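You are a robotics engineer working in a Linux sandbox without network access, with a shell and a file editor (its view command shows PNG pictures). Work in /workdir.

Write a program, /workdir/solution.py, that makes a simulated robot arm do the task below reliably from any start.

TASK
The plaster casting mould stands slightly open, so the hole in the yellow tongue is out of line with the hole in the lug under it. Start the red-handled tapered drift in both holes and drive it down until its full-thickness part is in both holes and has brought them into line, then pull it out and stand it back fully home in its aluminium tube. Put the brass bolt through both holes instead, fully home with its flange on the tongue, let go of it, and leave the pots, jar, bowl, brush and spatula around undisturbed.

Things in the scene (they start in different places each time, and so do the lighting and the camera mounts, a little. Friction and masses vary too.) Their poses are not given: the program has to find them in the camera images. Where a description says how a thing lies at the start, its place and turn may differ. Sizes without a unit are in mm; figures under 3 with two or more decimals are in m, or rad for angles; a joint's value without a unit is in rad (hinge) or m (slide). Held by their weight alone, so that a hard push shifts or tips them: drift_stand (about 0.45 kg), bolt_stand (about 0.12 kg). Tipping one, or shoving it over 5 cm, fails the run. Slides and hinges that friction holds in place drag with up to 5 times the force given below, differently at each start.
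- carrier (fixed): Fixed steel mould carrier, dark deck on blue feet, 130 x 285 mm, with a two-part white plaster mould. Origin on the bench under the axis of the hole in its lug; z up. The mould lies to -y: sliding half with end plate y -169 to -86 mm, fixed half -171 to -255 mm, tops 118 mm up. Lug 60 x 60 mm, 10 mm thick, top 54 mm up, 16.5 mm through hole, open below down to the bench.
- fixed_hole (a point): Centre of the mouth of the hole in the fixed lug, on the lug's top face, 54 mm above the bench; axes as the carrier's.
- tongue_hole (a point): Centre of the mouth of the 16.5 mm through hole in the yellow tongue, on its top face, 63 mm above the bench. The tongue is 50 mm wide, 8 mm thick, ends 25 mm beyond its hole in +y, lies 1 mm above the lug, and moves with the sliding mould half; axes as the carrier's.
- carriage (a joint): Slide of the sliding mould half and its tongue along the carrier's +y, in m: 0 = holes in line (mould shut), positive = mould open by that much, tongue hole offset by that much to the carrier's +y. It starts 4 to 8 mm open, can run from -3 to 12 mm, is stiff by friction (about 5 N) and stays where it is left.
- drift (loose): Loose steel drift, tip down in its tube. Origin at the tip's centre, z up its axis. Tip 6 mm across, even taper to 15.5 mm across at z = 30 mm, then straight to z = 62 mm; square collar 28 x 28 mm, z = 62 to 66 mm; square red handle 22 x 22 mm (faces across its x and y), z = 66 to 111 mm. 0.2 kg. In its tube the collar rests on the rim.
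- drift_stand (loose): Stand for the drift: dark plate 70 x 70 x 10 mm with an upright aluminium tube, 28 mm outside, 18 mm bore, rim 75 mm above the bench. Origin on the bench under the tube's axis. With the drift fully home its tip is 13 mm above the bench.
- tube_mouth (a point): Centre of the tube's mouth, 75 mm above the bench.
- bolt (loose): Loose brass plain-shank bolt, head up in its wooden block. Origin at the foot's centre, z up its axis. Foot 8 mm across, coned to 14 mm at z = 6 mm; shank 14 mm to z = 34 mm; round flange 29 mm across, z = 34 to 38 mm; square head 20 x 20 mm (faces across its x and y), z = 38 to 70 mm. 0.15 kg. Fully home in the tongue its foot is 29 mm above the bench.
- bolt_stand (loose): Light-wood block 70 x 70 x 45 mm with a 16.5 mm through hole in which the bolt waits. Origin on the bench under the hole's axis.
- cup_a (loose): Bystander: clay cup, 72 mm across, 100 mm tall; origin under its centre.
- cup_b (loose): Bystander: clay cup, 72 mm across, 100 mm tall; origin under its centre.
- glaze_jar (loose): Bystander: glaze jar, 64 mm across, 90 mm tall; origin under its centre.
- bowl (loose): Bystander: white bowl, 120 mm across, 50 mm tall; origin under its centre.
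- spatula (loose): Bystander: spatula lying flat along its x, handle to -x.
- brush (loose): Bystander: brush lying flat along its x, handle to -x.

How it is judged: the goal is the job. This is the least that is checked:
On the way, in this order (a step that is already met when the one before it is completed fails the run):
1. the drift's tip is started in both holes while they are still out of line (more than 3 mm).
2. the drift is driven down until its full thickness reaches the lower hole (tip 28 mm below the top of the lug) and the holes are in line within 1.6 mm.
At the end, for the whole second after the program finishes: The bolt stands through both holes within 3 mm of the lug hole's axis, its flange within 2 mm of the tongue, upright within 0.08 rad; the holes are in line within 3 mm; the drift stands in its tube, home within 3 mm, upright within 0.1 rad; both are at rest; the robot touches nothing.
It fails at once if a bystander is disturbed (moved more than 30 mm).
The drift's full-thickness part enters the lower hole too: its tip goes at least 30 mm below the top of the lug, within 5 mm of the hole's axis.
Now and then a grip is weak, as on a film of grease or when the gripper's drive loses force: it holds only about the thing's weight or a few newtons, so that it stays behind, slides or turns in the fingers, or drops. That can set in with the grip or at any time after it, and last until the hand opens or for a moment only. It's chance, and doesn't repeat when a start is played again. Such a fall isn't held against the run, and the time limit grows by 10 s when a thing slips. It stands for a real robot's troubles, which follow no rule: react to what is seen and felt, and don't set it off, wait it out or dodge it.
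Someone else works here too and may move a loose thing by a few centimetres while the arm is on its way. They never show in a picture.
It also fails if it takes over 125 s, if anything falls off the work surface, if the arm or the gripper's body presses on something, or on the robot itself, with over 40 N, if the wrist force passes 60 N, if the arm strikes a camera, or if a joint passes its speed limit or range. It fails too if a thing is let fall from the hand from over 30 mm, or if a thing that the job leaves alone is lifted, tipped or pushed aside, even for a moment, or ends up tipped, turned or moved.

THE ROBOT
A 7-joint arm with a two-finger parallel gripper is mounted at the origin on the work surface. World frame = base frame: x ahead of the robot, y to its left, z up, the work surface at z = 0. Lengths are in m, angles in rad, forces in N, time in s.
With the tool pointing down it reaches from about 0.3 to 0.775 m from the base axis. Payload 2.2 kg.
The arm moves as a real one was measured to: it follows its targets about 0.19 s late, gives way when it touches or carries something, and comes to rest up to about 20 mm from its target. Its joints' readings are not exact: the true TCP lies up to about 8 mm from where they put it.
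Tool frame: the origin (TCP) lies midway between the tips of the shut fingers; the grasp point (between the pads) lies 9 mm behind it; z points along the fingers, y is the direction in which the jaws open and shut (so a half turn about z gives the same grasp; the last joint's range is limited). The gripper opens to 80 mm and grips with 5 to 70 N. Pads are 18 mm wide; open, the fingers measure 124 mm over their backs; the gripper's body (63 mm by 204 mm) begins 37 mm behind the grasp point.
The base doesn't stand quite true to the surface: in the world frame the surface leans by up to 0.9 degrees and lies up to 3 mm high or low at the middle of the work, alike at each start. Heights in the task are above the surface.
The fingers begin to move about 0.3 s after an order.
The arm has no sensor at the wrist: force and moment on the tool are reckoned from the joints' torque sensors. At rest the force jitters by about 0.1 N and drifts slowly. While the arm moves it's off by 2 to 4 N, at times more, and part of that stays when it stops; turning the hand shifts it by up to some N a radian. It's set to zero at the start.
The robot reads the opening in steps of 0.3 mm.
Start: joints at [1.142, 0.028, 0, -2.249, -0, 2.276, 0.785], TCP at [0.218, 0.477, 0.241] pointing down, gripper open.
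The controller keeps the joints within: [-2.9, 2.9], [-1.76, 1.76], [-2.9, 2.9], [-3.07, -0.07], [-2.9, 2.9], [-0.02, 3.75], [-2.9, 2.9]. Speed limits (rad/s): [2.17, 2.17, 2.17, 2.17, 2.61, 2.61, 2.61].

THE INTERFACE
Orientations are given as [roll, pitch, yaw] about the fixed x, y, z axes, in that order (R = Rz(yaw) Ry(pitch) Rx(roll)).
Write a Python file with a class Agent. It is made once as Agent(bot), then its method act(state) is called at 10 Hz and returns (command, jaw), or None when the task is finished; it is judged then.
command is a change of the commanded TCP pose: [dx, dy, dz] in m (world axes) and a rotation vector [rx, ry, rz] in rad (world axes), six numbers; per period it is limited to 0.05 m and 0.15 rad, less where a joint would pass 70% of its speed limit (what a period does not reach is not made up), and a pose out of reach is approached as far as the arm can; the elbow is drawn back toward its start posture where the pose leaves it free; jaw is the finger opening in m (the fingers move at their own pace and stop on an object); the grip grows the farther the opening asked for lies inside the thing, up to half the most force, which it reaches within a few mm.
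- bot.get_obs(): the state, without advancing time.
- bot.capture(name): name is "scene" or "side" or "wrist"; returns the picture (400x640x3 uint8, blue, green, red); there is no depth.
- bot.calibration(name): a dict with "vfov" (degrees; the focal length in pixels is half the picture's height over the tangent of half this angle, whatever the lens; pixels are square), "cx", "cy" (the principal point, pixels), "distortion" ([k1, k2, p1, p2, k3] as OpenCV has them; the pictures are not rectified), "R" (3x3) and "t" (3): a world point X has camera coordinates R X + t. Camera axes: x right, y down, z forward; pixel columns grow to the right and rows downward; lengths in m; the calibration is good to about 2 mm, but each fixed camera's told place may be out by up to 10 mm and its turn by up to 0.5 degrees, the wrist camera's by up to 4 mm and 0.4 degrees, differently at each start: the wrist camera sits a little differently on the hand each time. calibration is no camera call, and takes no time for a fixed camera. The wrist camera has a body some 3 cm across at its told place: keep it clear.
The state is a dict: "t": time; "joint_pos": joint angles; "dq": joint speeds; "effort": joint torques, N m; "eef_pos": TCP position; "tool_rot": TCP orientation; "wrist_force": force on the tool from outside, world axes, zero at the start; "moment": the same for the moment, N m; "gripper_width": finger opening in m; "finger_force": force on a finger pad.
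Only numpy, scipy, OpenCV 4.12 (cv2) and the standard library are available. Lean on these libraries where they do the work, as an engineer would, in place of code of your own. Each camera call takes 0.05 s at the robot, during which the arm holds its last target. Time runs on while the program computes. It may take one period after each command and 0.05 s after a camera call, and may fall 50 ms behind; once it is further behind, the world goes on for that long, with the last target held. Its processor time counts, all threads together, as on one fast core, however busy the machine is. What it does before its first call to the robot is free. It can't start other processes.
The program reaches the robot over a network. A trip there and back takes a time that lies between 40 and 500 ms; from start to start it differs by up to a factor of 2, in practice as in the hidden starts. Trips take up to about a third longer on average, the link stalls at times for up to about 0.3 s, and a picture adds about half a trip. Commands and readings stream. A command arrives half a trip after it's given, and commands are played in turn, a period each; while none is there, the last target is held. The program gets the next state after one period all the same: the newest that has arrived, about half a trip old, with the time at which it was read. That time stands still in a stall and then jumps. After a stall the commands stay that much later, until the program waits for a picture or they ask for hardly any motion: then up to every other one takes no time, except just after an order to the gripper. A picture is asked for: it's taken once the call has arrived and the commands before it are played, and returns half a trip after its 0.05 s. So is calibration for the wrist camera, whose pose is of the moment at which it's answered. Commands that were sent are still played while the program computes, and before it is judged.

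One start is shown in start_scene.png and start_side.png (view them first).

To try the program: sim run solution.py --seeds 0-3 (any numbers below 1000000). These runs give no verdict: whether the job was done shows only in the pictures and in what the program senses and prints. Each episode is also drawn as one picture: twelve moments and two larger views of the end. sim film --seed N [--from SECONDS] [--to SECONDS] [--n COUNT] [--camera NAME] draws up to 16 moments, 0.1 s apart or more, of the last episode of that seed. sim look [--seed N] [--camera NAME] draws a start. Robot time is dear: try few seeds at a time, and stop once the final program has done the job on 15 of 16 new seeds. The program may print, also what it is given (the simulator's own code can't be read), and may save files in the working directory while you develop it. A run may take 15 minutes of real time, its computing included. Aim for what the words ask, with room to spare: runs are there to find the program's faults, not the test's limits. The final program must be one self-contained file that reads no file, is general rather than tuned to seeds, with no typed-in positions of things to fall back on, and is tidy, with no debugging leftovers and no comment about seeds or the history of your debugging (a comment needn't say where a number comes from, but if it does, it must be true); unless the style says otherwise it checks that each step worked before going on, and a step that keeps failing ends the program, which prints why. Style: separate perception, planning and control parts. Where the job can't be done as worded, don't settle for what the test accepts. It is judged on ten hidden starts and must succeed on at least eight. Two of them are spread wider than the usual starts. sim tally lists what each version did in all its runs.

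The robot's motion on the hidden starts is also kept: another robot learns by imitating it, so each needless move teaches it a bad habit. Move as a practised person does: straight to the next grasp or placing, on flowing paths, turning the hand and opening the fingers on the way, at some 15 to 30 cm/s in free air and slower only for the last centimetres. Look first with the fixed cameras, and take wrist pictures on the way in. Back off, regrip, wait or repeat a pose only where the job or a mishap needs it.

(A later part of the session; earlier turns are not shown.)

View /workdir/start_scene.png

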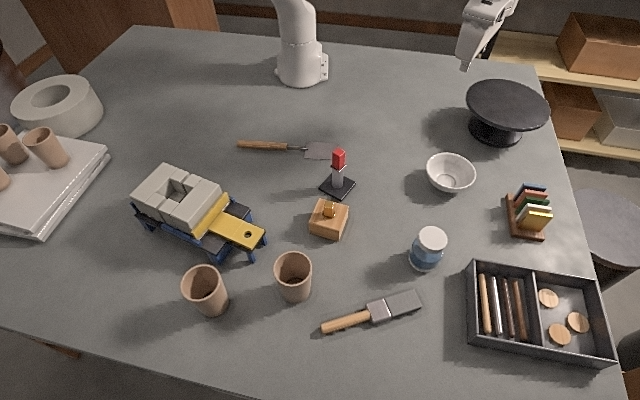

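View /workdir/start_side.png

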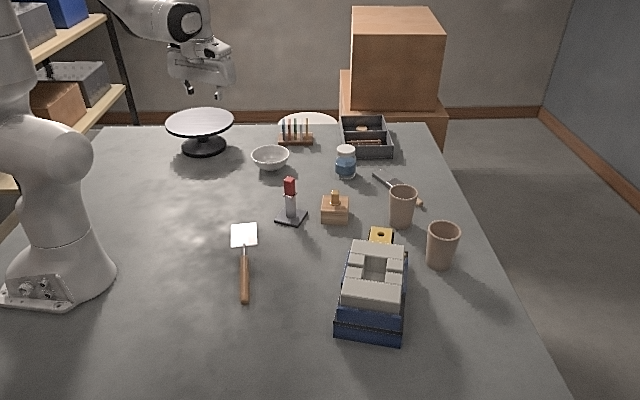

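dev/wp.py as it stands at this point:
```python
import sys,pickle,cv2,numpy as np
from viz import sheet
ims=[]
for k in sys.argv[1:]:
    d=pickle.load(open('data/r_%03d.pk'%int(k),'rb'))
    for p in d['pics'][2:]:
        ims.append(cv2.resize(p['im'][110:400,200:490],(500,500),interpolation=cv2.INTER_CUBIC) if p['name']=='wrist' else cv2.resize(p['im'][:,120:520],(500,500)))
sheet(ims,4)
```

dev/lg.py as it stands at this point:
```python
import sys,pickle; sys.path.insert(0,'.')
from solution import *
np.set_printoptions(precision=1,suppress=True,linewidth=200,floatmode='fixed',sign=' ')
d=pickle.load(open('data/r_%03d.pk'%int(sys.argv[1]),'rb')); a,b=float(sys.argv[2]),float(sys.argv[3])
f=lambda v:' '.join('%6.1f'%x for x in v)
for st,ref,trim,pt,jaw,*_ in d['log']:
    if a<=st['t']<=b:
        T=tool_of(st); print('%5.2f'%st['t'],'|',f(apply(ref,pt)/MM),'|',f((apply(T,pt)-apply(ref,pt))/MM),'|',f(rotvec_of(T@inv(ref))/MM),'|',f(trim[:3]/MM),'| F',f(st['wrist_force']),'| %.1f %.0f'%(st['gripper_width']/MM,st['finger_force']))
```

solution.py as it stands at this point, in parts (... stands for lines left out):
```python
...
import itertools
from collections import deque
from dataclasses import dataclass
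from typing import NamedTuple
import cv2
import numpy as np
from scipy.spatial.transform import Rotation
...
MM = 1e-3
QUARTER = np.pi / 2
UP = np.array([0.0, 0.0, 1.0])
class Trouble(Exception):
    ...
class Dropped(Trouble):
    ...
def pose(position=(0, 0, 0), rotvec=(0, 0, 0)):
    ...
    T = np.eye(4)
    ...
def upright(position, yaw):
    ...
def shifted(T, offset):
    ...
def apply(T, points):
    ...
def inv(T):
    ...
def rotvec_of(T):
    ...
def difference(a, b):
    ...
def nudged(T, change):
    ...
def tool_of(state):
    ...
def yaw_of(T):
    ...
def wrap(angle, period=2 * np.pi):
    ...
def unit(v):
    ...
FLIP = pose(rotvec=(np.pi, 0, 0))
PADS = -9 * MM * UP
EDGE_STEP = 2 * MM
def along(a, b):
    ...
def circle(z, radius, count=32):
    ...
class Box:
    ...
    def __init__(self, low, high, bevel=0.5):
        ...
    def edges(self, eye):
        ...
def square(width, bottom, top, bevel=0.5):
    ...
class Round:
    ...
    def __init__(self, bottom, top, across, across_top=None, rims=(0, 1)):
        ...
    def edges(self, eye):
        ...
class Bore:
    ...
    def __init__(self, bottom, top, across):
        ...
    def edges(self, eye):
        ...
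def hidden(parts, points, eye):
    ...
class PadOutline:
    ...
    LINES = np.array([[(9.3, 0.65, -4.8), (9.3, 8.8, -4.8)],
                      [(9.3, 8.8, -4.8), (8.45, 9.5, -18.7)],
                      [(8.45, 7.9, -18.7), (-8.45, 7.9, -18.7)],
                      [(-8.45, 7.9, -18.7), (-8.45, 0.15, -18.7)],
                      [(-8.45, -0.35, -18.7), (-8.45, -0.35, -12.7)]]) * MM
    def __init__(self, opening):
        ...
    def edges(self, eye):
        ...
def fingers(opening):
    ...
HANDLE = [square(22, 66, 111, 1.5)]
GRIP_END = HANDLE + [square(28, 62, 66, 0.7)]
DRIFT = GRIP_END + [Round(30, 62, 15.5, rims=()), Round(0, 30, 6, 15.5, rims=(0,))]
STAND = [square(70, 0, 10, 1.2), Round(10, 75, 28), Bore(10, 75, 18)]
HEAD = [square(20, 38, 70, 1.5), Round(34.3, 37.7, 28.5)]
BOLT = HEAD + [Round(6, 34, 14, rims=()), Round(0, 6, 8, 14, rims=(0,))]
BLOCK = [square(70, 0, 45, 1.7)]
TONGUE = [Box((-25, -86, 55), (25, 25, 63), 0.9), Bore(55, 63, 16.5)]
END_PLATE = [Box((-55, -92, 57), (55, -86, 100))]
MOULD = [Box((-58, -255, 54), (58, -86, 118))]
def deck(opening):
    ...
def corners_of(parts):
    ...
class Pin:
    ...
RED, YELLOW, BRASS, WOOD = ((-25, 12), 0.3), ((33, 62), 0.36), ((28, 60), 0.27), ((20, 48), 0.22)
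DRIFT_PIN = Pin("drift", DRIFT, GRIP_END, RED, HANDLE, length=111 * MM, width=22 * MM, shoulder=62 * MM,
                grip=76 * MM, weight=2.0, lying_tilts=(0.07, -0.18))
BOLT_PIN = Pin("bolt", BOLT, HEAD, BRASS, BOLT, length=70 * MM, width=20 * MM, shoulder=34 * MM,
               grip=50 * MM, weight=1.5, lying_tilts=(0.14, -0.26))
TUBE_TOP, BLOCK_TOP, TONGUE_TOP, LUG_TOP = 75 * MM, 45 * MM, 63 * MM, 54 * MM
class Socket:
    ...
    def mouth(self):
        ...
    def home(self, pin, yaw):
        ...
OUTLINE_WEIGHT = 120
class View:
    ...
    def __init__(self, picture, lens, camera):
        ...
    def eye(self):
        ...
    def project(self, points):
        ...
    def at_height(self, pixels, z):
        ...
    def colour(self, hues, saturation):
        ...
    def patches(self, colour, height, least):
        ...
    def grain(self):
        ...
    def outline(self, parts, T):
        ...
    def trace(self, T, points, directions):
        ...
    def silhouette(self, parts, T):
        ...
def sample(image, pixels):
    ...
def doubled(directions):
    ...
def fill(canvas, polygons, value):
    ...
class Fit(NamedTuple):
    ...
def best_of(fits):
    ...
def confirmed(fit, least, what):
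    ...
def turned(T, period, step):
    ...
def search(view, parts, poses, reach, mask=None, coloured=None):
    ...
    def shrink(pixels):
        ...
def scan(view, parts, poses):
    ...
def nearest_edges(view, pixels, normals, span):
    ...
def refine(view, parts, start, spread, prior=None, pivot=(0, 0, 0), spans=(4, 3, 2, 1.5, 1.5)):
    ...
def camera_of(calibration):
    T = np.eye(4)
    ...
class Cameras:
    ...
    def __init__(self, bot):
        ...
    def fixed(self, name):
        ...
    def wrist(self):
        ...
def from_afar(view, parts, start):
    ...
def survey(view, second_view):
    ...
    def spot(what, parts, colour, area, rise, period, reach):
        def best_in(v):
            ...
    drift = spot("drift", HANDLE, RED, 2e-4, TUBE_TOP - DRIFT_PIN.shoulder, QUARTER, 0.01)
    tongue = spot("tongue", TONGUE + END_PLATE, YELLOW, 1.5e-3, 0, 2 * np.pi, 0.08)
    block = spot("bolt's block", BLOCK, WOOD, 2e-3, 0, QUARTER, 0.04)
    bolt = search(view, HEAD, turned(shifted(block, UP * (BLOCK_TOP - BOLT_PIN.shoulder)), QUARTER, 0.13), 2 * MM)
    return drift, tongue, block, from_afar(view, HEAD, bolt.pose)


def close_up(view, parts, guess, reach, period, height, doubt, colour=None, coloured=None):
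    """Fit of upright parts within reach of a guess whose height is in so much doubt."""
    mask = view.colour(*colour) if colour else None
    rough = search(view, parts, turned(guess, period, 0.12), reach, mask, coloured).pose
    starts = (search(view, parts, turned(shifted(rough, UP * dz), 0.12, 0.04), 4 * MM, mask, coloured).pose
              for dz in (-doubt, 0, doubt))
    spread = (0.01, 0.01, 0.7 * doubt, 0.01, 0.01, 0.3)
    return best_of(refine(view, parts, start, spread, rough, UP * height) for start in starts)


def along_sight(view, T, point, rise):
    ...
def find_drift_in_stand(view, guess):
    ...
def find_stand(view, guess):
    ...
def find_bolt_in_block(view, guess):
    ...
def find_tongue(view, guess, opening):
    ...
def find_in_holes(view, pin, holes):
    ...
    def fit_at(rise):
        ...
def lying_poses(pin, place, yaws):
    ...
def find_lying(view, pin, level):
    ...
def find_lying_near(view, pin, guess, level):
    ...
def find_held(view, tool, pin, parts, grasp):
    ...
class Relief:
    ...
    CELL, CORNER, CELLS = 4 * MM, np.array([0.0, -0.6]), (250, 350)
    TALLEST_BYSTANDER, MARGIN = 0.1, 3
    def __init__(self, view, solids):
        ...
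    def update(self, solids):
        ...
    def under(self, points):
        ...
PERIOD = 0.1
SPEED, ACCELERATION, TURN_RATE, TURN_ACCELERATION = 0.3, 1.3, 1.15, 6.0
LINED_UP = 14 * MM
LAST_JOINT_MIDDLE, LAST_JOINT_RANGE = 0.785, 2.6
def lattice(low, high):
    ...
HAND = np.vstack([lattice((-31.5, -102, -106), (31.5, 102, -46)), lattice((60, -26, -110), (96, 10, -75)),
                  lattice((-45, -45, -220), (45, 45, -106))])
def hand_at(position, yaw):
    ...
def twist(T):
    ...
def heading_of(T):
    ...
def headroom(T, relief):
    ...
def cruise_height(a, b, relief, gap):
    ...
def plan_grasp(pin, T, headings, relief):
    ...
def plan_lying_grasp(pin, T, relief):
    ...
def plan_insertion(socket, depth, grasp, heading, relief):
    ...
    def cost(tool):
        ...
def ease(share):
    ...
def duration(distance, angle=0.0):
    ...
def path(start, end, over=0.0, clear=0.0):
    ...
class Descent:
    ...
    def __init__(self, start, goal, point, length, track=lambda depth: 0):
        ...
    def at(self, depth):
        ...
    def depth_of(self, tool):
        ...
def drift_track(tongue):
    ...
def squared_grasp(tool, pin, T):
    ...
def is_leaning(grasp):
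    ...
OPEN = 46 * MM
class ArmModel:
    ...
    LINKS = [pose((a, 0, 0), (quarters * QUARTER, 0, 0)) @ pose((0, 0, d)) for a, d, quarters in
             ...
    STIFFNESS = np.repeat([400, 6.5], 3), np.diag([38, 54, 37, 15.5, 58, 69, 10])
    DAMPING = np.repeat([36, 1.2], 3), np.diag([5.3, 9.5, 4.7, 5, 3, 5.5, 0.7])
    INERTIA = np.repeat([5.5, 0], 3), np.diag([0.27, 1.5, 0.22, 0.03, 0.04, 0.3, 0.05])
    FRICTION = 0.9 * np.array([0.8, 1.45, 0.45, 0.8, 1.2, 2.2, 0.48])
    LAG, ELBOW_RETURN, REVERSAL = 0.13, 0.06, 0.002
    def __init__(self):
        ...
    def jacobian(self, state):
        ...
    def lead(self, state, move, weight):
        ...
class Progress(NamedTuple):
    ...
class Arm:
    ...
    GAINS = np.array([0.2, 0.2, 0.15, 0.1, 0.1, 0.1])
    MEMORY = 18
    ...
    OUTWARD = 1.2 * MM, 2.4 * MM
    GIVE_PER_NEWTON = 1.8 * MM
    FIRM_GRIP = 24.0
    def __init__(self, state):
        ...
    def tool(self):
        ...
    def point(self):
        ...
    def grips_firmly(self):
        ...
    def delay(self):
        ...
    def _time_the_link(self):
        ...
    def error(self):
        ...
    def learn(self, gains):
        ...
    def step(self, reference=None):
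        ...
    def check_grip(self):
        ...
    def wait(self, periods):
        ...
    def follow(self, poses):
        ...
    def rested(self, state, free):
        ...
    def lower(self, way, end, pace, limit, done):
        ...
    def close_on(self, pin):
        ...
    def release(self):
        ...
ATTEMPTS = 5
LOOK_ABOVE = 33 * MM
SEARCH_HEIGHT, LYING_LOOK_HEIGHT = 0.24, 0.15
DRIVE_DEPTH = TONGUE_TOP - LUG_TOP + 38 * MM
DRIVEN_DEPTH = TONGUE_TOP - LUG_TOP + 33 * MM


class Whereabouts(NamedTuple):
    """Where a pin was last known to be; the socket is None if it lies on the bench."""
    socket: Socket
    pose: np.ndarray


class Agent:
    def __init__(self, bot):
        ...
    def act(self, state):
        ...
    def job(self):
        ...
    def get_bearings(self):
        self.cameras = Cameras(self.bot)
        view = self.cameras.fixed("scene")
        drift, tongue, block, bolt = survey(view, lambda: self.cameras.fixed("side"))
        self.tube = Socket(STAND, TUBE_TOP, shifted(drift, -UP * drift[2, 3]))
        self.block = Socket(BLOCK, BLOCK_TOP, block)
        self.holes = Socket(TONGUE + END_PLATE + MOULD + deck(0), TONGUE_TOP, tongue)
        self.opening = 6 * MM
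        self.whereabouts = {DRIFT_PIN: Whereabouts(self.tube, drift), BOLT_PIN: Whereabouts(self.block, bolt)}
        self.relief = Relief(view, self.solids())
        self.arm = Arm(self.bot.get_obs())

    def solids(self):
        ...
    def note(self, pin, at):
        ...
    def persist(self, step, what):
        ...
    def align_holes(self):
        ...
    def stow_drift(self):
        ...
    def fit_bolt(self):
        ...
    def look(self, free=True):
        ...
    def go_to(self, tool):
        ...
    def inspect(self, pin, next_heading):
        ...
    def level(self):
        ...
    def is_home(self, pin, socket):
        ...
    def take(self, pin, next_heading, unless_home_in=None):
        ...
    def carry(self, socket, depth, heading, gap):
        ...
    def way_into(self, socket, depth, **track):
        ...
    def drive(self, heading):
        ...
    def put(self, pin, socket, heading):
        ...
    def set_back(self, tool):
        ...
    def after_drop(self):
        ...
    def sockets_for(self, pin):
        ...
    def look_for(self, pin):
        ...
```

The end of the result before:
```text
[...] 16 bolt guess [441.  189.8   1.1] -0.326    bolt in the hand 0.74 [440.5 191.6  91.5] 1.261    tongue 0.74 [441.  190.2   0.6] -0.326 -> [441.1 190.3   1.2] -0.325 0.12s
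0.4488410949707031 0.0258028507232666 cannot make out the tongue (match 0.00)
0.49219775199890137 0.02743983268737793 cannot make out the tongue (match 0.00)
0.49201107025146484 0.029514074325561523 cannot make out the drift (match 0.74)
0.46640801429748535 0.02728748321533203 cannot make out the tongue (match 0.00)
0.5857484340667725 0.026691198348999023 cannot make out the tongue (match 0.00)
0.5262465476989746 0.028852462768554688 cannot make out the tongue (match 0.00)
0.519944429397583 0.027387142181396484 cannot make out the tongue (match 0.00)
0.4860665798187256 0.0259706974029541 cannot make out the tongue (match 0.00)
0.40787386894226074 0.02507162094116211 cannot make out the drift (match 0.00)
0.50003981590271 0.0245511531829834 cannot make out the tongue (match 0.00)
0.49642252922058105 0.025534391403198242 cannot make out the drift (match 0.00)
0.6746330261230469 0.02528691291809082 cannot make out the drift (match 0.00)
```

```bash
cd /workdir && cat > dev/mk.py <<'E'
import sys
inj=open('/workdir/dev/inj.py').read()
open('/workdir/dev/f_%s.py'%sys.argv[1],'w').write(open('/workdir/dev/rec.py').read().replace('#INJECT','PLAN=%r\n'%sys.argv[2].split(',')+inj))
E
cat > dev/inj.py <<'E'
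# Fault injection for development: one entry of PLAN per carry.
#  ok | stay (pin stays behind, force reads normal) | weak (force reads low) | drop<ticks> | shift (holder is 35 mm from where believed)
class Faulty(BASE):
    n=0; fault=None; k=0
    def get_bearings(s):
        super().get_bearings()
        if 'moved' in PLAN:
            PLAN.remove('moved'); W=S['Whereabouts']
            for pin,d in ((S['DRIFT_PIN'],(.03,-.03,0)),(S['BOLT_PIN'],(-.035,.02,0))):
                so,T=s.whereabouts[pin]; so.pose=S['shifted'](so.pose,d); s.whereabouts[pin]=W(so,S['shifted'](T,d))
    def carry(s,socket,*a):
        s.fault=PLAN[s.n] if s.n<len(PLAN) else 'ok'; s.n+=1; s.k=0; print('  %.1f CARRY'%NOW[0],s.arm.holding.name,s.fault)
        if s.fault=='shift': socket.pose=S['shifted'](socket.pose,(.03,.025,0))
        yield from super().carry(socket,*a)
    def act(s,st):
        f=s.fault; h=s.arm and s.arm.holding
        if not h: s.fault=f=None
        if f=='weak' and s.k>3: st=dict(st,finger_force=15.)
        if f=='stay' or f and f[:4]=='drop': st=dict(st,finger_force=35.)
        r=super().act(st); s.k+=1
        if r and h and s.arm.holding:
            if f=='stay' and s.k<9: r=(r[0],h.width+.003)
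            if f and f[:4]=='drop' and 0<=s.k-int(f[4:])<5: r=(r[0],h.width+.003)
        return r
BASE=Faulty
E
python3 dev/mk.py a stay,ok,stay,shift,weak,ok; python3 dev/mk.py b moved,drop11,ok,ok,ok,ok
(sim run dev/f_a.py --seeds 15 > /tmp/a.log 2>&1; sim run dev/f_b.py --seeds 16 > /tmp/b.log 2>&1); cut -c1-170 /tmp/a.log /tmp/b.log
```

```text
seed 15: ran (62.97 s, 4.3 s of it while the program computed)
  peaks (forces smoothed over 0.04 s; joint_speed as a share of its limit): {'wrist_N': 12.06, 'joint_speed': 0.49}
  printed:
    /workdir/data/r_017.pk
      0.0 drift 1.48 [317.8 347.4  13. ] -0.15
      0.0 tongue 1.49 [660.4 147.9  -0. ] -0.45
      0.0 bolt's block 1.50 [633.6 248.4  -0. ] 0.30
      4.0 drift 0.84 [318.9 345.9  13.2] -0.25
      6.0 lowered [35.  11.  -0.2  0. ] delay 6
      7.0 CARRY drift stay
    Trying again: the drift slipped out of the fingers.
      11.9 drift 0.85 [318.4 347.5  12. ] -0.25
      13.8 lowered [35.  12.9 -0.5  0. ] delay 6
      14.8 CARRY drift ok
      17.9 drift in the hand 0.92 [661.3 148.4 100.6] -0.46
         grasp [ 1.3  0.  72.7] -> [ 1.4 -0.1 71.5] [ 2.1  5.5 -0.5]
      17.9 tongue 0.76 [663.1 139.5   0.6] -0.48
      22.3 lowered [57.6 43.   5.6  0. ] delay 6
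      22.4 drift in the hand 0.81 [660.5 134.3  17.1] -0.46
         grasp [ 1.4 -0.1 71.5] -> [ 1.5 -0.2 70.5] [ 2.5  5.8 -1.3]
      22.4 CARRY drift stay
    Trying again: the drift slipped out of the fingers.
      28.8 drift 0.89 [662.6 134.1   6. ] -0.37
      31.0 lowered [32.6  2.5 -0.8  0. ] delay 6
      32.0 CARRY drift shift
      35.0 drift in the hand 0.80 [348.7 374.1 114.6] -0.47
         grasp [ 0.5  0.  77.5] -> [-1.  -0.2 78.3] [ 2.   2.6 -0.8]
      35.0 drift's stand 0.69 [318.6 347.8  -1.3] -0.04
      39.0 lowered [68.4 60.1  4.9  0.2] delay 6
      42.0 bolt's block 0.90 [640.5 243.9   4.2] 0.26
      42.0 bolt 0.79 [639.8 244.6  15.2] 0.59
      43.7 lowered [20.  -8.1 -0.1  0. ] delay 6
      44.7 CARRY bolt weak
    Trying again: the grip on the bolt weakened.
      46.9 bolt's block 0.88 [641.2 244.2   4. ] 0.26
      46.9 bolt 0.80 [639.9 244.5  14.9] 0.59
      48.6 lowered [20.1 -4.9  3.3  0. ] delay 7
      49.6 CARRY bolt ok
    Trying again: the grip on the bolt weakened.
      51.4 bolt's block 0.88 [641.1 244.1   3.7] 0.26
      51.4 bolt 0.79 [641.  243.8  14.7] 0.57
      53.1 lowered [20.3 -5.7  2.   0. ] delay 6
      54.1 CARRY bolt ok
      55.9 bolt in the hand 0.76 [664.1 137.3  91.8] 1.10
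         grasp [ 0.4  0.  49.6] -> [ 2.5  0.2 51.4] [-2.2 64.8 -0.6]
      55.9 tongue 0.96 [661.2 133.3   2.9] -0.46
      59.2 lowered [38.  35.3  0.8  0.2] delay 6
      60.7 bolt 0.77 [662.  134.   33.6] -0.50
    Done: the bolt is home and the drift is back in its tube.
seed 15 drawn, picture: /workdir/pics/film_38_15.png
1 run
seed 16: ran (10.88 s, 1.23 s of it while the program computed)
  peaks (forces smoothed over 0.04 s; joint_speed as a share of its limit): {'wrist_N': 0.75, 'joint_speed': 0.23}
  printed:
    /workdir/data/r_018.pk
      0.0 drift 1.43 [593.2 135.6  13. ] -0.75
      0.0 tongue 1.37 [474.1 -12.1  -0. ] -0.15
      0.0 bolt's block 1.43 [486.9 310.2  -0. ] -0.15
      5.3 drift 0.51 [586. 119.  13.] -0.83
    Trying again: cannot make out the drift (match 0.51).
    Trying again: the drift lies too close to other things for the hand.
    Trying again: the drift lies too close to other things for the hand.
    Trying again: the drift lies too close to other things for the hand.
    Trying again: the drift lies too close to other things for the hand.
    Stopped: could not line up the holes in 5 attempts.
seed 16 drawn, picture: /workdir/pics/film_39_16.png
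1 run
```

```bash
cd /workdir && python3 dev/lg.py 17 48.5 52 | cut -c1-160; python3 dev/wp.py 18
```

View /workdir/pics/m.png

View /workdir/pics/film_38_15.png

```text
48.52 |  640.3  244.8   64.8 |    2.0    0.1   32.6 |    5.7   -4.1  -10.0 |   -1.5   -0.4    2.8 | F   -0.7   -1.0    3.1 | 46.0 0
48.62 |  640.3  244.8   64.8 |    1.5    0.0   25.0 |    5.4   -3.1   -9.8 |   -1.5   -0.4    2.8 | F   -0.7   -0.5    3.7 | 46.0 0
48.73 |  640.3  244.8   64.8 |    1.1   -0.1   17.9 |    5.4   -2.6   -9.9 |   -1.5   -0.4    2.8 | F    0.2   -0.9    2.3 | 46.0 0
48.83 |  640.3  244.8   64.8 |    0.7   -0.2   11.1 |    5.5   -2.5   -9.9 |   -1.5   -0.4    2.8 | F   -0.8   -0.4    3.1 | 46.0 0
48.92 |  640.3  244.8   64.8 |    0.4   -0.3    5.5 |    5.6   -2.7   -9.9 |   -1.5   -0.4    2.8 | F    0.1   -0.7    3.2 | 46.0 0
49.02 |  640.3  244.8   64.8 |    0.1   -0.4    1.9 |    5.7   -2.5   -9.9 |   -1.5   -0.4    2.8 | F   -0.7   -0.7    2.2 | 46.0 0
49.11 |  640.3  244.8   64.8 |   -0.1   -0.4    0.4 |    5.5   -2.1  -10.0 |   -1.5   -0.4    2.8 | F    0.4   -0.8    2.2 | 46.0 0
49.23 |  640.3  244.8   64.8 |   -0.2   -0.5   -0.2 |    5.5   -2.1   -9.9 |   -1.5   -0.4    2.8 | F    1.0   -0.4    2.2 | 46.0 0
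49.33 |  640.3  244.8   64.8 |   -0.2   -0.5   -0.2 |    5.6   -2.1  -10.0 |   -1.5   -0.4    2.8 | F    1.3   -0.6    2.1 | 42.6 0
49.42 |  640.3  244.8   64.8 |   -0.2   -0.5   -0.2 |    5.6   -2.2   -9.9 |   -1.5   -0.4    2.8 | F    1.2   -0.6    2.2 | 34.3 0
49.52 |  640.3  244.8   64.8 |   -0.2   -0.5   -0.2 |    5.6   -2.2   -9.9 |   -1.5   -0.4    2.8 | F    1.1   -0.6    2.3 | 23.6 0
49.62 |  639.8  244.5   18.6 |    0.1   -0.1   -3.7 |    5.8   -2.8   -9.9 |   -1.5   -0.4    2.8 | F    0.9   -0.7    2.4 | 20.0 35
49.72 |  639.8  244.5   28.1 |    0.1   -0.1  -13.2 |    5.8   -2.8   -9.9 |   -1.5   -0.4    2.8 | F    0.6   -1.0    2.4 | 20.0 35
49.83 |  639.8  244.5   23.3 |    0.1   -0.1   -8.4 |    5.9   -2.9   -9.9 |   -1.5   -0.4    2.8 | F    0.1   -0.6    1.9 | 20.0 11
49.92 |  639.8  244.5   16.2 |    0.2   -0.1   -1.3 |    5.9   -2.9   -9.9 |   -1.5   -0.4    2.8 | F    0.1   -0.5    1.9 | 20.0 10
50.02 |  639.8  244.5   15.0 |    0.1   -0.1   -0.1 |    5.9   -2.9   -9.9 |   -1.5   -0.4    2.8 | F    0.2   -0.5    2.0 | 20.0 10
50.12 |  640.3  244.8   64.8 |    0.1   -0.3    0.1 |    6.0   -3.2   -9.9 |   -1.5   -0.4    2.8 | F   -0.2   -0.7    0.5 | 20.0 10
50.23 |  640.3  244.8   64.8 |    0.1   -0.3    2.6 |    5.6   -2.4   -9.9 |   -1.5   -0.4    2.8 | F   -0.1   -1.7   -1.2 | 20.0 10
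50.33 |  640.3  244.8   64.8 |    1.3    0.1    7.0 |    7.1   -6.4   -9.9 |   -1.5   -0.4    2.8 | F   -0.2   -0.9    1.5 | 20.0 10
50.42 |  640.3  244.8   68.3 |    1.3    0.1    3.2 |    7.0   -6.2   -9.8 |   -1.5   -0.4    2.8 | F   -0.9   -1.3    2.6 | 20.0 10
50.52 |  640.3  244.8   77.0 |    1.4    0.2   -7.0 |    7.1   -6.3   -9.9 |   -1.5   -0.4    2.8 | F   -0.5    0.7    1.7 | 20.0 10
50.62 |  640.3  244.8   88.7 |    1.4    0.2  -19.3 |    7.1   -6.4   -9.9 |   -1.5   -0.4    2.8 | F   -0.6    0.6    2.3 | 20.0 10
50.71 |  640.3  244.8  100.9 |    1.2    0.1  -32.2 |    6.9   -5.9   -9.9 |   -1.5   -0.4    2.8 | F   -1.0    0.1    1.7 | 20.0 10
50.83 |  640.9  244.7  111.2 |    0.3    0.0  -43.9 |    4.7   -1.7   -9.9 |   -1.5   -0.4    2.8 | F   -0.5   -1.5    1.2 | 23.3 0
50.92 |  641.9  244.6  117.2 |   -0.9    0.0  -50.6 |    1.3    4.5   -9.9 |   -1.5   -0.4    2.8 | F    0.5   -1.0    1.7 | 31.6 0
51.01 |  641.9  244.6  117.9 |   -1.0    0.0  -50.0 |    1.0    5.4   -9.7 |   -1.5   -0.4    2.8 | F    0.5   -1.1    0.9 | 40.6 0
51.12 |  641.9  244.6  117.9 |   -1.0    0.0  -43.7 |    0.2    7.0   -8.6 |   -1.5   -0.4    2.8 | F   -0.5   -0.9   -0.9 | 45.6 0
51.23 |  641.9  244.6  117.9 |   -0.6    0.1  -33.9 |   -0.2    7.6   -7.0 |   -1.5   -0.4    2.8 | F    0.3   -0.5   -0.6 | 46.0 0
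51.33 |  641.9  244.6  117.9 |    0.0    0.3  -22.0 |   -0.2    7.0   -4.2 |   -1.5   -0.4    2.8 | F   -0.9   -0.5   -0.1 | 46.0 0
51.41 |  641.8  244.5  113.9 |    0.7    0.6   -8.4 |    1.2    3.6    1.1 |   -1.1   -0.4    2.7 | F   -0.0   -0.1    0.9 | 46.0 0
```

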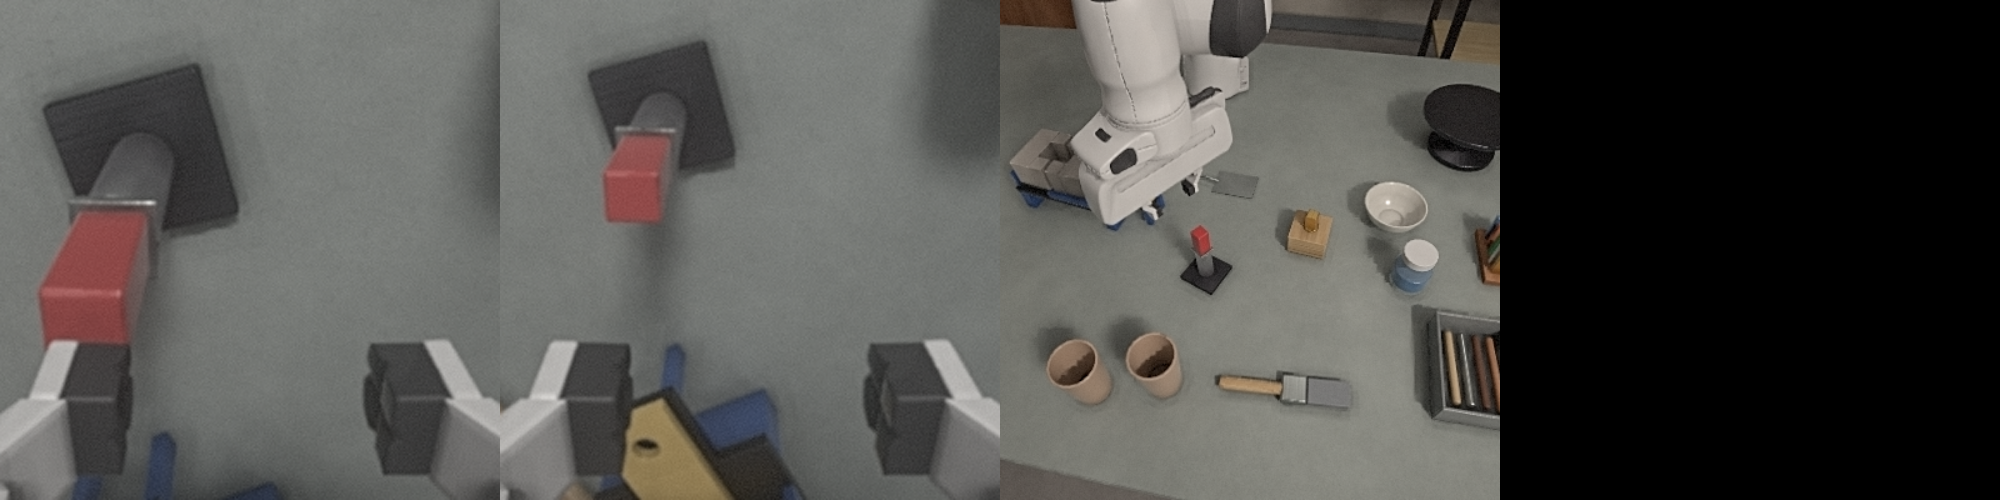

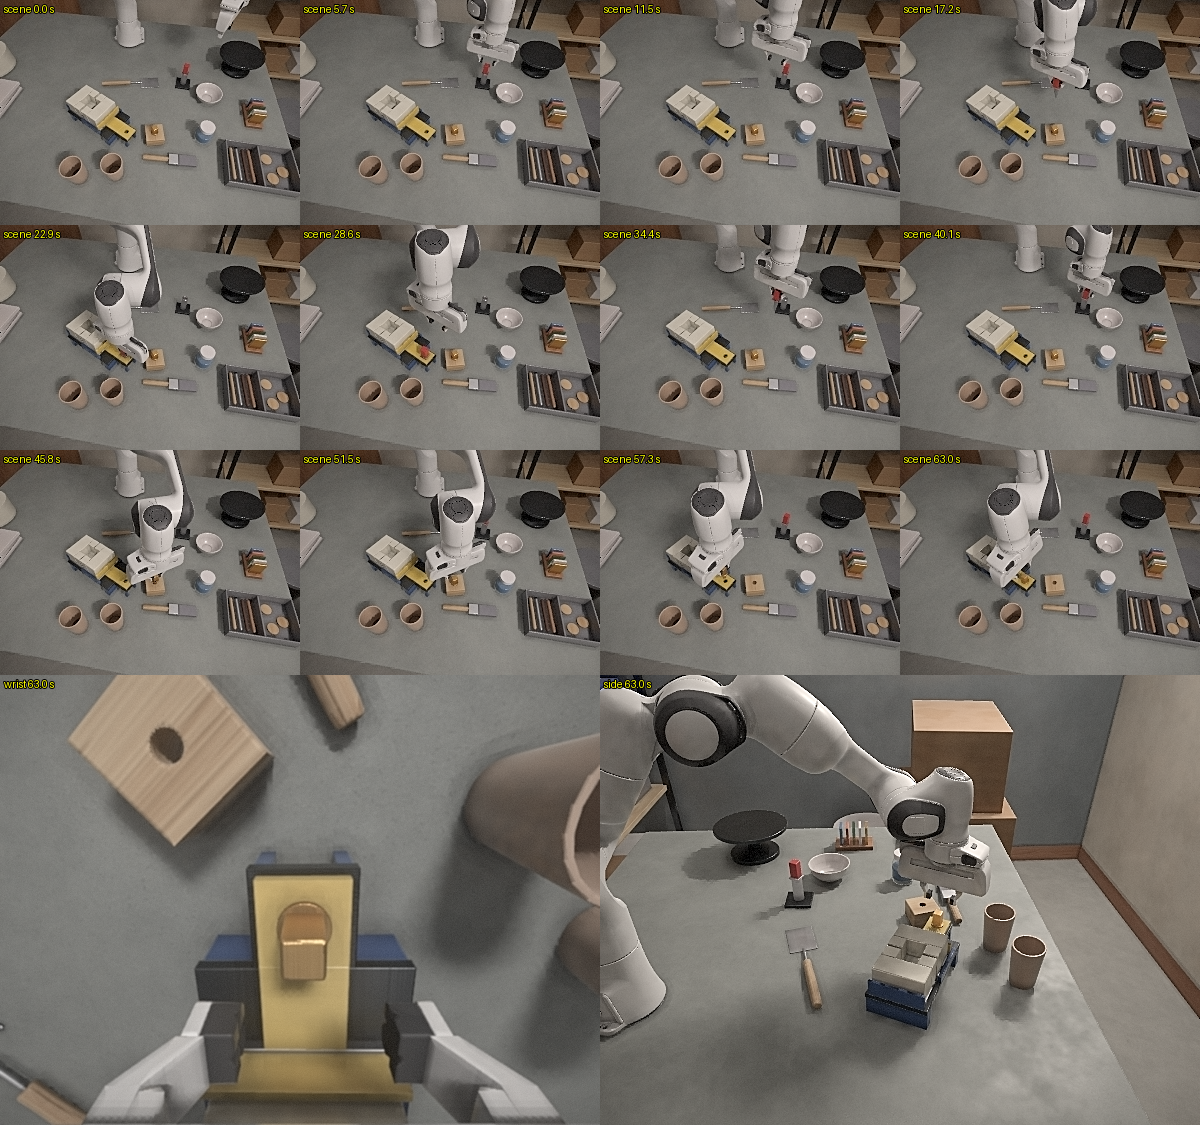

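```bash
cd /workdir && python3 - <<'E'
p='dev/b.py'; s=open(p).read()
s=s.replace('''    rough = search(view, parts, turned(guess, period, 0.12), reach, mask, coloured).pose
    starts''','''    rough = locate(view, parts, guess, reach, period, mask, coloured).pose
    starts''')
s=s.replace('''def close_up(''','''def locate(view, parts, guess, reach, period, mask=None, coloured=None):
    """Rough fit of upright parts, repeated if they are so far from the guess that they look different."""
    for _ in range(3):
        fit = search(view, parts, turned(guess, period, 0.12), reach, mask, coloured)
        if np.linalg.norm((fit.pose - guess)[:3, 3]) < 12 * MM:
            break
        guess, reach = shifted(guess, (fit.pose - guess)[:3, 3]), 0.03
    return fit


def close_up(''')
open(p,'w').write(s)
E
cat dev/[abcd].py > solution.py
cat > dev/ts.py <<'E'
import sys,pickle,time; sys.path.insert(0,'.')
from solution import *
import solution as S
np.set_printoptions(precision=1,suppress=True,linewidth=200)
d=pickle.load(open('data/r_018.pk','rb'))
def vw(d,p):
    if p['name']!='wrist': c=d['cal'][p['name']]; return View(p['im'],c,camera_of(c))
    st=p['st'];T=tool_of(st); v=View(p['im'],d['cal']['wrist'],T@d['mount']); v.blockers.append((fingers(st['gripper_width']),T)); return v
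P=d['pics']; print([p['name'] for p in P])
g=shifted(P[2]['tube'],UP*.013)
t=time.process_time(); print(find_drift_in_stand(vw(d,P[2]),g)[0][:3,3]/MM,time.process_time()-t)
for p in P[3:]:
    print(p['name'],'lying',find_lying(vw(d,p),DRIFT_PIN,0).support); v=vw(d,p)
    print(locate(v,GRIP_END,g,.08,QUARTER,v.colour(*RED),HANDLE).support)
# shifted guesses on ordinary pictures
r=np.random.default_rng(0)
for n in (13,14,15,16,17):
    d=pickle.load(open('data/r_%03d.pk'%n,'rb'))
    for p in d['pics'][2:]:
        T=tool_of(p['st']); w=p['st']['gripper_width']
        for key in ('tube','block'):
            if np.linalg.norm((T-p[key])[:2,3])>.06: continue
            def f(g):
                v=vw(d,p)
                if key=='block': return find_bolt_in_block(v,g)[0]
                if w>.03: return find_drift_in_stand(v,shifted(g,UP*.013))[0]
                find_held(v,T,DRIFT_PIN,DRIFT,p['grasp']); return find_stand(v,g)
            ref=f(p[key]); e=[]
            for a in np.arange(8)*np.pi/4:
                try: e.append(np.linalg.norm((f(shifted(p[key],(.045*np.cos(a),.045*np.sin(a),0)))-ref)[:2,3])/MM)
                except Trouble: e.append(-1)
            print(n,key,'%.0f'%(w/MM),np.array(e))
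E
python3 dev/ts.py
```

```text
['wrist', 'scene', 'wrist', 'wrist', 'scene']
[587.4 118.   14.2] 0.4054416110000001
wrist lying 1.0065394639968872
1.2632161378860474
scene lying 1.2294859886169434
1.3299980163574219
13 tube 46 [0. 0. 0. 0. 0. 0. 0. 0.]
13 tube 22 [0.  0.  0.2 0.  0.1 0.1 0.  0.1]
13 tube 22 [0.1 0.  0.  0.  0.  0.  0.  0. ]
13 block 46 [0. 0. 0. 0. 0. 0. 0. 0.]
14 tube 46 [0. 0. 0. 0. 0. 0. 0. 0.]
14 tube 22 [0. 0. 0. 0. 0. 0. 0. 0.]
14 block 46 [0.6 0.6 0.3 0.3 0.3 0.3 0.3 0.6]
15 tube 46 [0. 0. 0. 0. 0. 0. 0. 0.]
15 tube 22 [0. 0. 0. 0. 0. 0. 0. 0.]
15 block 46 [0. 0. 0. 0. 0. 0. 0. 0.]
16 tube 46 [0.1 0.4 0.4 0.5 0.4 0.4 0.4 0.4]
16 tube 22 [0. 0. 0. 1. 0. 0. 0. 0.]
16 block 46 [0.  2.4 2.4 2.4 2.4 2.4 0.2 2.4]
17 tube 46 [0.  0.1 0.  0.1 0.1 0.  0.  0. ]
17 tube 46 [0.2 0.  0.  0.  0.  0.1 0.2 0.1]
17 tube 22 [-1.  -1.   0.4  0.4  0.4  0.4  0.4  0.4]
17 block 46 [0. 0. 0. 0. 0. 0. 0. 0.]
17 block 46 [0. 0. 0. 0. 0. 0. 0. 0.]
17 block 46 [0. 0. 0. 0. 0. 0. 0. 0.]
```

```bash
cd /workdir && python3 dev/mk.py b drop12,ok,ok,ok,ok; python3 dev/mk.py c ok,ok,drop9,ok,ok
(sim run dev/f_b.py --seeds 16-17 > /tmp/a.log 2>&1; sim run dev/f_c.py --seeds 18-19 > /tmp/b.log 2>&1); cut -c1-170 /tmp/a.log /tmp/b.log
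```

```text
seed 16: ran (14.59 s, 0.99 s of it while the program computed)
  peaks (forces smoothed over 0.04 s; joint_speed as a share of its limit): {'wrist_N': 3.56, 'joint_speed': 0.33}
  printed:
    /workdir/data/r_019.pk
      0.0 drift 1.43 [593.2 135.6  13. ] -0.75
      0.0 tongue 1.37 [474.1 -12.1  -0. ] -0.15
      0.0 bolt's block 1.43 [486.9 310.2  -0. ] -0.15
      5.0 drift 0.86 [588.4 117.7  13.9] -0.64
      7.2 lowered [35.  -0.3  0.2  0. ] delay 8
      8.3 CARRY drift drop12
    Trying again: the drift slipped out of the fingers.
    Trying again: the drift lies too close to other things for the hand.
    Trying again: the drift lies too close to other things for the hand.
    Trying again: the drift lies too close to other things for the hand.
    Trying again: the drift lies too close to other things for the hand.
    Stopped: could not line up the holes in 5 attempts.
seed 17: ran (14.91 s, 1.63 s of it while the program computed)
  peaks (forces smoothed over 0.04 s; joint_speed as a share of its limit): {'wrist_N': 3.45, 'joint_speed': 0.24}
  printed:
    /workdir/data/r_020.pk
      0.0 drift 1.52 [506.1 199.3  13. ] 0.15
      0.0 tongue 1.39 [647.2 -14.1   0. ] -0.15
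      0.0 bolt's block 1.42 [456.1 306.3  -0. ] -0.30
      4.2 drift 0.84 [505.2 192.5  12.6] 0.27
      6.1 lowered [35.  13.6  1.7  0. ] delay 6
      7.1 CARRY drift drop12
    Trying again: the drift slipped out of the fingers.
      10.4 drift 0.37 [642.6 -15.7  15. ] -0.13
    Trying again: cannot make out the drift (match 0.37).
    Trying again: the drift lies too close to other things for the hand.
    Trying again: the drift lies too close to other things for the hand.
    Trying again: the drift lies too close to other things for the hand.
    Stopped: could not line up the holes in 5 attempts.
seed 16 drawn, picture: /workdir/pics/film_41_16.png
seed 17 drawn, picture: /workdir/pics/film_41_17.png
2 run
seed 18: ran (47.1 s, 3.88 s of it while the program computed)
  peaks (forces smoothed over 0.04 s; joint_speed as a share of its limit): {'wrist_N': 9.25, 'joint_speed': 0.64}
  printed:
    /workdir/data/r_021.pk
      0.0 drift 1.41 [639.4 177.1  13. ] 0.30
      0.0 tongue 1.35 [496.8  22.9  -0. ] -0.45
      0.0 bolt's block 1.42 [516.4 239.6  -0. ] 0.15
      5.0 drift 0.88 [637.2 166.1  16.2] 0.12
      7.3 lowered [35.  -1.6  1.7  0. ] delay 9
      8.4 CARRY drift ok
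      10.6 drift in the hand 0.84 [494.6  22.5 102.2] -0.42
         grasp [-1.5  0.  74.1] -> [-1.   0.3 73.4] [-3.6  7.6  2.2]
      10.6 tongue 0.80 [484.5   3.2  -0.5] -0.42
      15.2 lowered [52.2 44.7  3.4  0. ] delay 7
      15.3 drift in the hand 0.79 [480.9  -1.2  12.4] -0.42
         grasp [-1.   0.3 73.4] -> [-1.4  0.3 73.8] [-4.   5.5  2.1]
      15.3 CARRY drift ok
      18.3 drift in the hand 0.84 [637.4 168.2 119.8] -0.43
         grasp [-1.   0.3 73.8] -> [-0.7  0.4 72.9] [-3.9 16.   1.6]
      18.3 drift's stand 0.65 [639.8 165.7   2.2] -0.02
      22.6 lowered [66.3 61.   3.1  0.2] delay 7
      24.8 bolt's block 0.70 [513.5 232.3   2.2] 0.08
      24.8 bolt 0.73 [513.9 232.8  13.2] 0.22
      26.7 lowered [ 20.  -12.8   0.9   0. ] delay 7
      27.8 CARRY bolt drop9
    Trying again: the bolt slipped out of the fingers.
      31.3 bolt 0.30 [490.2   2.4  41.6] -0.37
    Trying again: cannot make out the bolt (match 0.30).
      35.8 bolt 0.25 [485.1  -0.5  41.8] -0.43
    Trying again: cannot make out the bolt (match 0.25).
      40.3 bolt 0.26 [485.6   0.4  41.9] -0.43
    Trying again: cannot make out the bolt (match 0.26).
      44.7 bolt 0.17 [483.7  -7.   27.3] 0.20
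    Trying again: cannot make out the bolt (match 0.17).
    Stopped: could not fit the bolt in 5 attempts.
seed 19: ran (26.47 s, 1.93 s of it while the program computed)
  peaks (forces smoothed over 0.04 s; joint_speed as a share of its limit): {'wrist_N': 7.17, 'joint_speed': 0.2}
  printed:
    /workdir/data/r_022.pk
      0.0 drift 1.45 [514.9 201.8  13. ] -0.15
      0.0 tongue 1.37 [518.5  95.   -0. ] -0.45
      0.0 bolt's block 1.44 [345.2 322.6  -0. ] -0.15
      4.2 drift 0.90 [524.7 192.7  15.2] -0.20
      6.2 lowered [35.  11.4  1.4  0. ] delay 6
      7.2 CARRY drift ok
    Trying again: the grip on the drift weakened.
      9.1 drift 0.86 [524.4 192.9  14.3] -0.22
      11.2 lowered [35.  10.   1.1  0. ] delay 6
      12.2 CARRY drift ok
      13.9 drift in the hand 0.86 [517.4  97.9 100.7] -0.44
         grasp [-0.9  0.  74.9] -> [-1.4  0.1 74.9] [0.5 2.6 1.3]
      13.9 tongue 0.82 [525.   84.1   0.2] -0.45
      18.2 lowered [50.1 43.8  3.9  0. ] delay 7
      18.3 drift in the hand 0.84 [521.1  81.5  13.5] -0.43
         grasp [-1.4  0.1 74.9] -> [-1.7  0.2 75.1] [-0.8  0.9  1.3]
      18.3 CARRY drift drop9
    Trying again: the drift slipped out of the fingers.
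      22.3 drift 0.55 [434.5 167.2  13.6] -0.41
    Trying again: cannot make out the drift (match 0.55).
    Trying again: the drift lies too close to other things for the hand.
    Trying again: the drift lies too close to other things for the hand.
    Trying again: the drift lies too close to other things for the hand.
    Stopped: could not stand the drift in its tube in 5 attempts.
seed 18 drawn, picture: /workdir/pics/film_43_18.png
seed 19 drawn, picture: /workdir/pics/film_43_19.png
2 run
```

```bash
cd /workdir && cat > dev/ends.py <<'E'
import sys,cv2,numpy as np
ims=[cv2.imread('pics/%s.png'%n)[675:] for n in sys.argv[1:]]
cv2.imwrite('pics/m.png',np.vstack(ims))
E
python3 dev/ends.py film_41_16 film_41_17 film_43_18 film_43_19
```

View /workdir/pics/m.png

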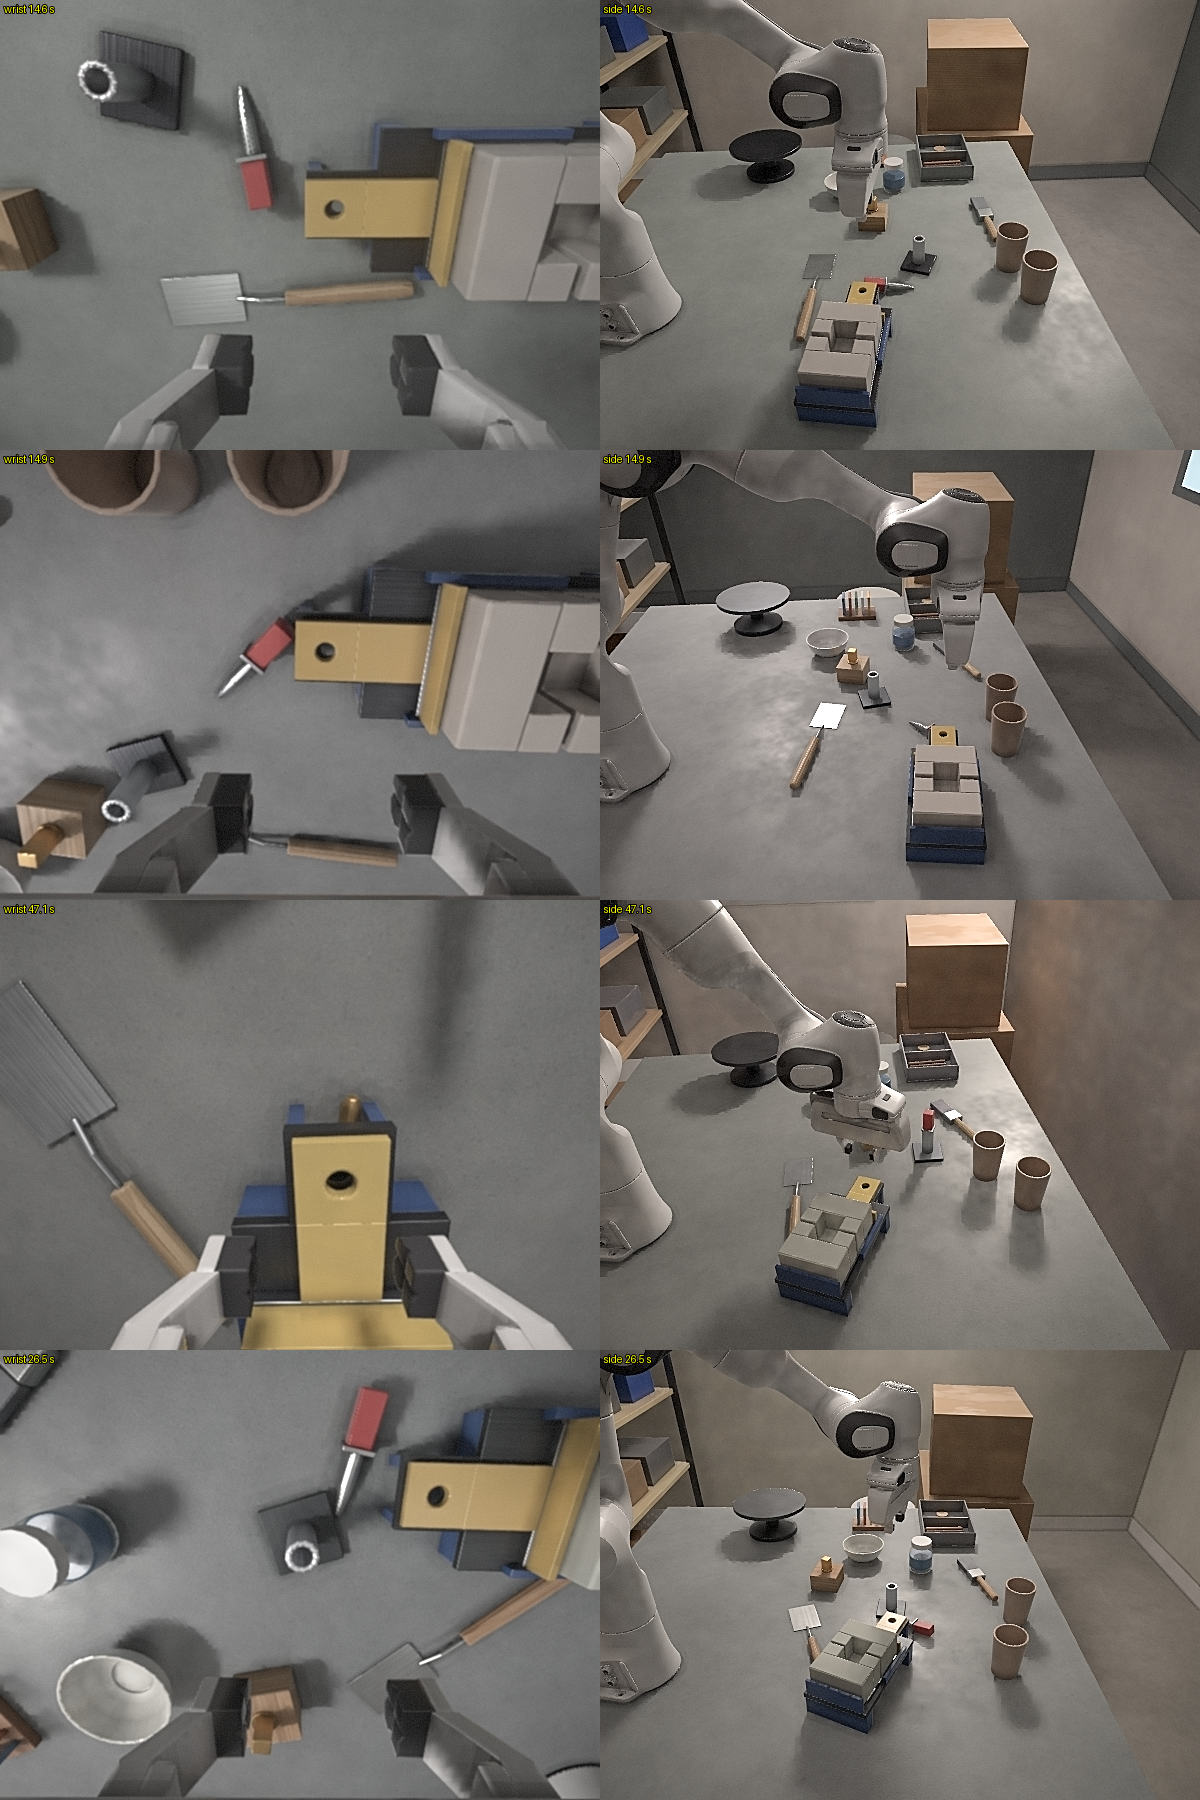

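```bash
cd /workdir && cat > dev/tl.py <<'E'
import sys,pickle,time; sys.path.insert(0,'.')
from solution import *
np.set_printoptions(precision=1,suppress=True,linewidth=200)
def vw(d,p):
    if p['name']!='wrist': c=d['cal'][p['name']]; return View(p['im'],c,camera_of(c))
    st=p['st'];T=tool_of(st); v=View(p['im'],d['cal']['wrist'],T@d['mount']); v.blockers.append((fingers(st['gripper_width']),T)); return v
if __name__=='__main__':
  for n,pin,idx in ((18,DRIFT_PIN,(3,4)),(19,DRIFT_PIN,(3,)),(20,DRIFT_PIN,(4,)),(22,DRIFT_PIN,(6,7)),(21,BOLT_PIN,(8,9,10)),(21,BOLT_PIN,(1,)),(17,BOLT_PIN,(1,-1))):
    d=pickle.load(open('data/r_%03d.pk'%n,'rb'))
    for i in idx:
        if i>=len(d['pics']): continue
        p=d['pics'][i]; v=vw(d,p); t=time.process_time()
        f=find_lying(v,pin,0); t=time.process_time()-t
        r=refine(v,pin.parts,f.pose,(0.004,0.005,0.005,0.1,0.1,0.1),pivot=UP*pin.grip)
        print(n,i,p['name'],'lying %.2f %.2f %.1fs'%(f.support,r.support,t),apply(r.pose,UP*pin.grip)/MM,end=' | ')
        q=d['pics'][2] if 'tube' not in p else p
        for k,top,reach in (('tube',TUBE_TOP,.06) if pin is DRIFT_PIN else ('block',BLOCK_TOP,.06),('holes',TONGUE_TOP,.02)):
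            so=Socket([],top,q[k]); f=locate(v,pin.top_parts,so.home(pin,0),reach,QUARTER,v.colour(*RED) if pin is DRIFT_PIN else None,pin.coloured)
            r=refine(v,pin.top_parts,f.pose,(.005,.005,.004,.01,.01,.3),pivot=UP*pin.grip)
            print(k,'%.2f %.2f'%(f.support,r.support),end=' ')
        print()
E
python3 dev/tl.py
```

```text
18 3 wrist lying 1.01 0.39 0.3s [550.1  86.1  16.1] | tube 1.25 0.66 holes 0.76 0.69 
18 4 scene lying 1.23 0.55 0.2s [523.1 105.2  16.3] | tube 1.34 0.92 holes 0.27 0.59 
19 3 wrist lying 1.30 0.72 0.2s [497.8  34.2  17.5] | tube 0.57 0.65 holes 0.41 0.48 
20 4 wrist lying 1.34 0.75 0.2s [634.7  31.1  16.2] | tube 0.47 0.28 holes 0.82 0.45 
22 6 wrist lying 1.23 0.62 0.3s [598.6 105.8   9.3] | tube 0.68 0.67 holes 0.43 0.47 
22 7 wrist lying 1.29 0.63 0.3s [589.2 112.5  14.4] | tube 0.54 0.55 holes 0.31 0.49 
21 8 wrist lying 0.59 0.34 0.4s [445.  -28.2  17.8] | block -1.00 0.00 holes 0.29 0.38 
21 9 wrist lying 0.58 0.52 0.4s [333.7 -16.6  11.9] | block -1.00 0.00 holes 0.47 0.38 
21 10 wrist lying 0.66 0.35 0.4s [449.6 -28.7  13.6] | block -1.00 0.00 holes 0.29 0.43 
21 1 scene lying 0.77 0.80 0.7s [494.6 216.3  19.1] | block 0.40 0.97 holes 0.27 0.56 
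17 1 scene lying 0.73 0.67 0.8s [654.6 271.   12.3] | block 0.54 0.90 holes 0.35 0.55 
17 -1 wrist lying 0.57 0.40 0.2s [660.3  81.1  11.4] | block 0.16 0.22 holes 0.56 0.76
```

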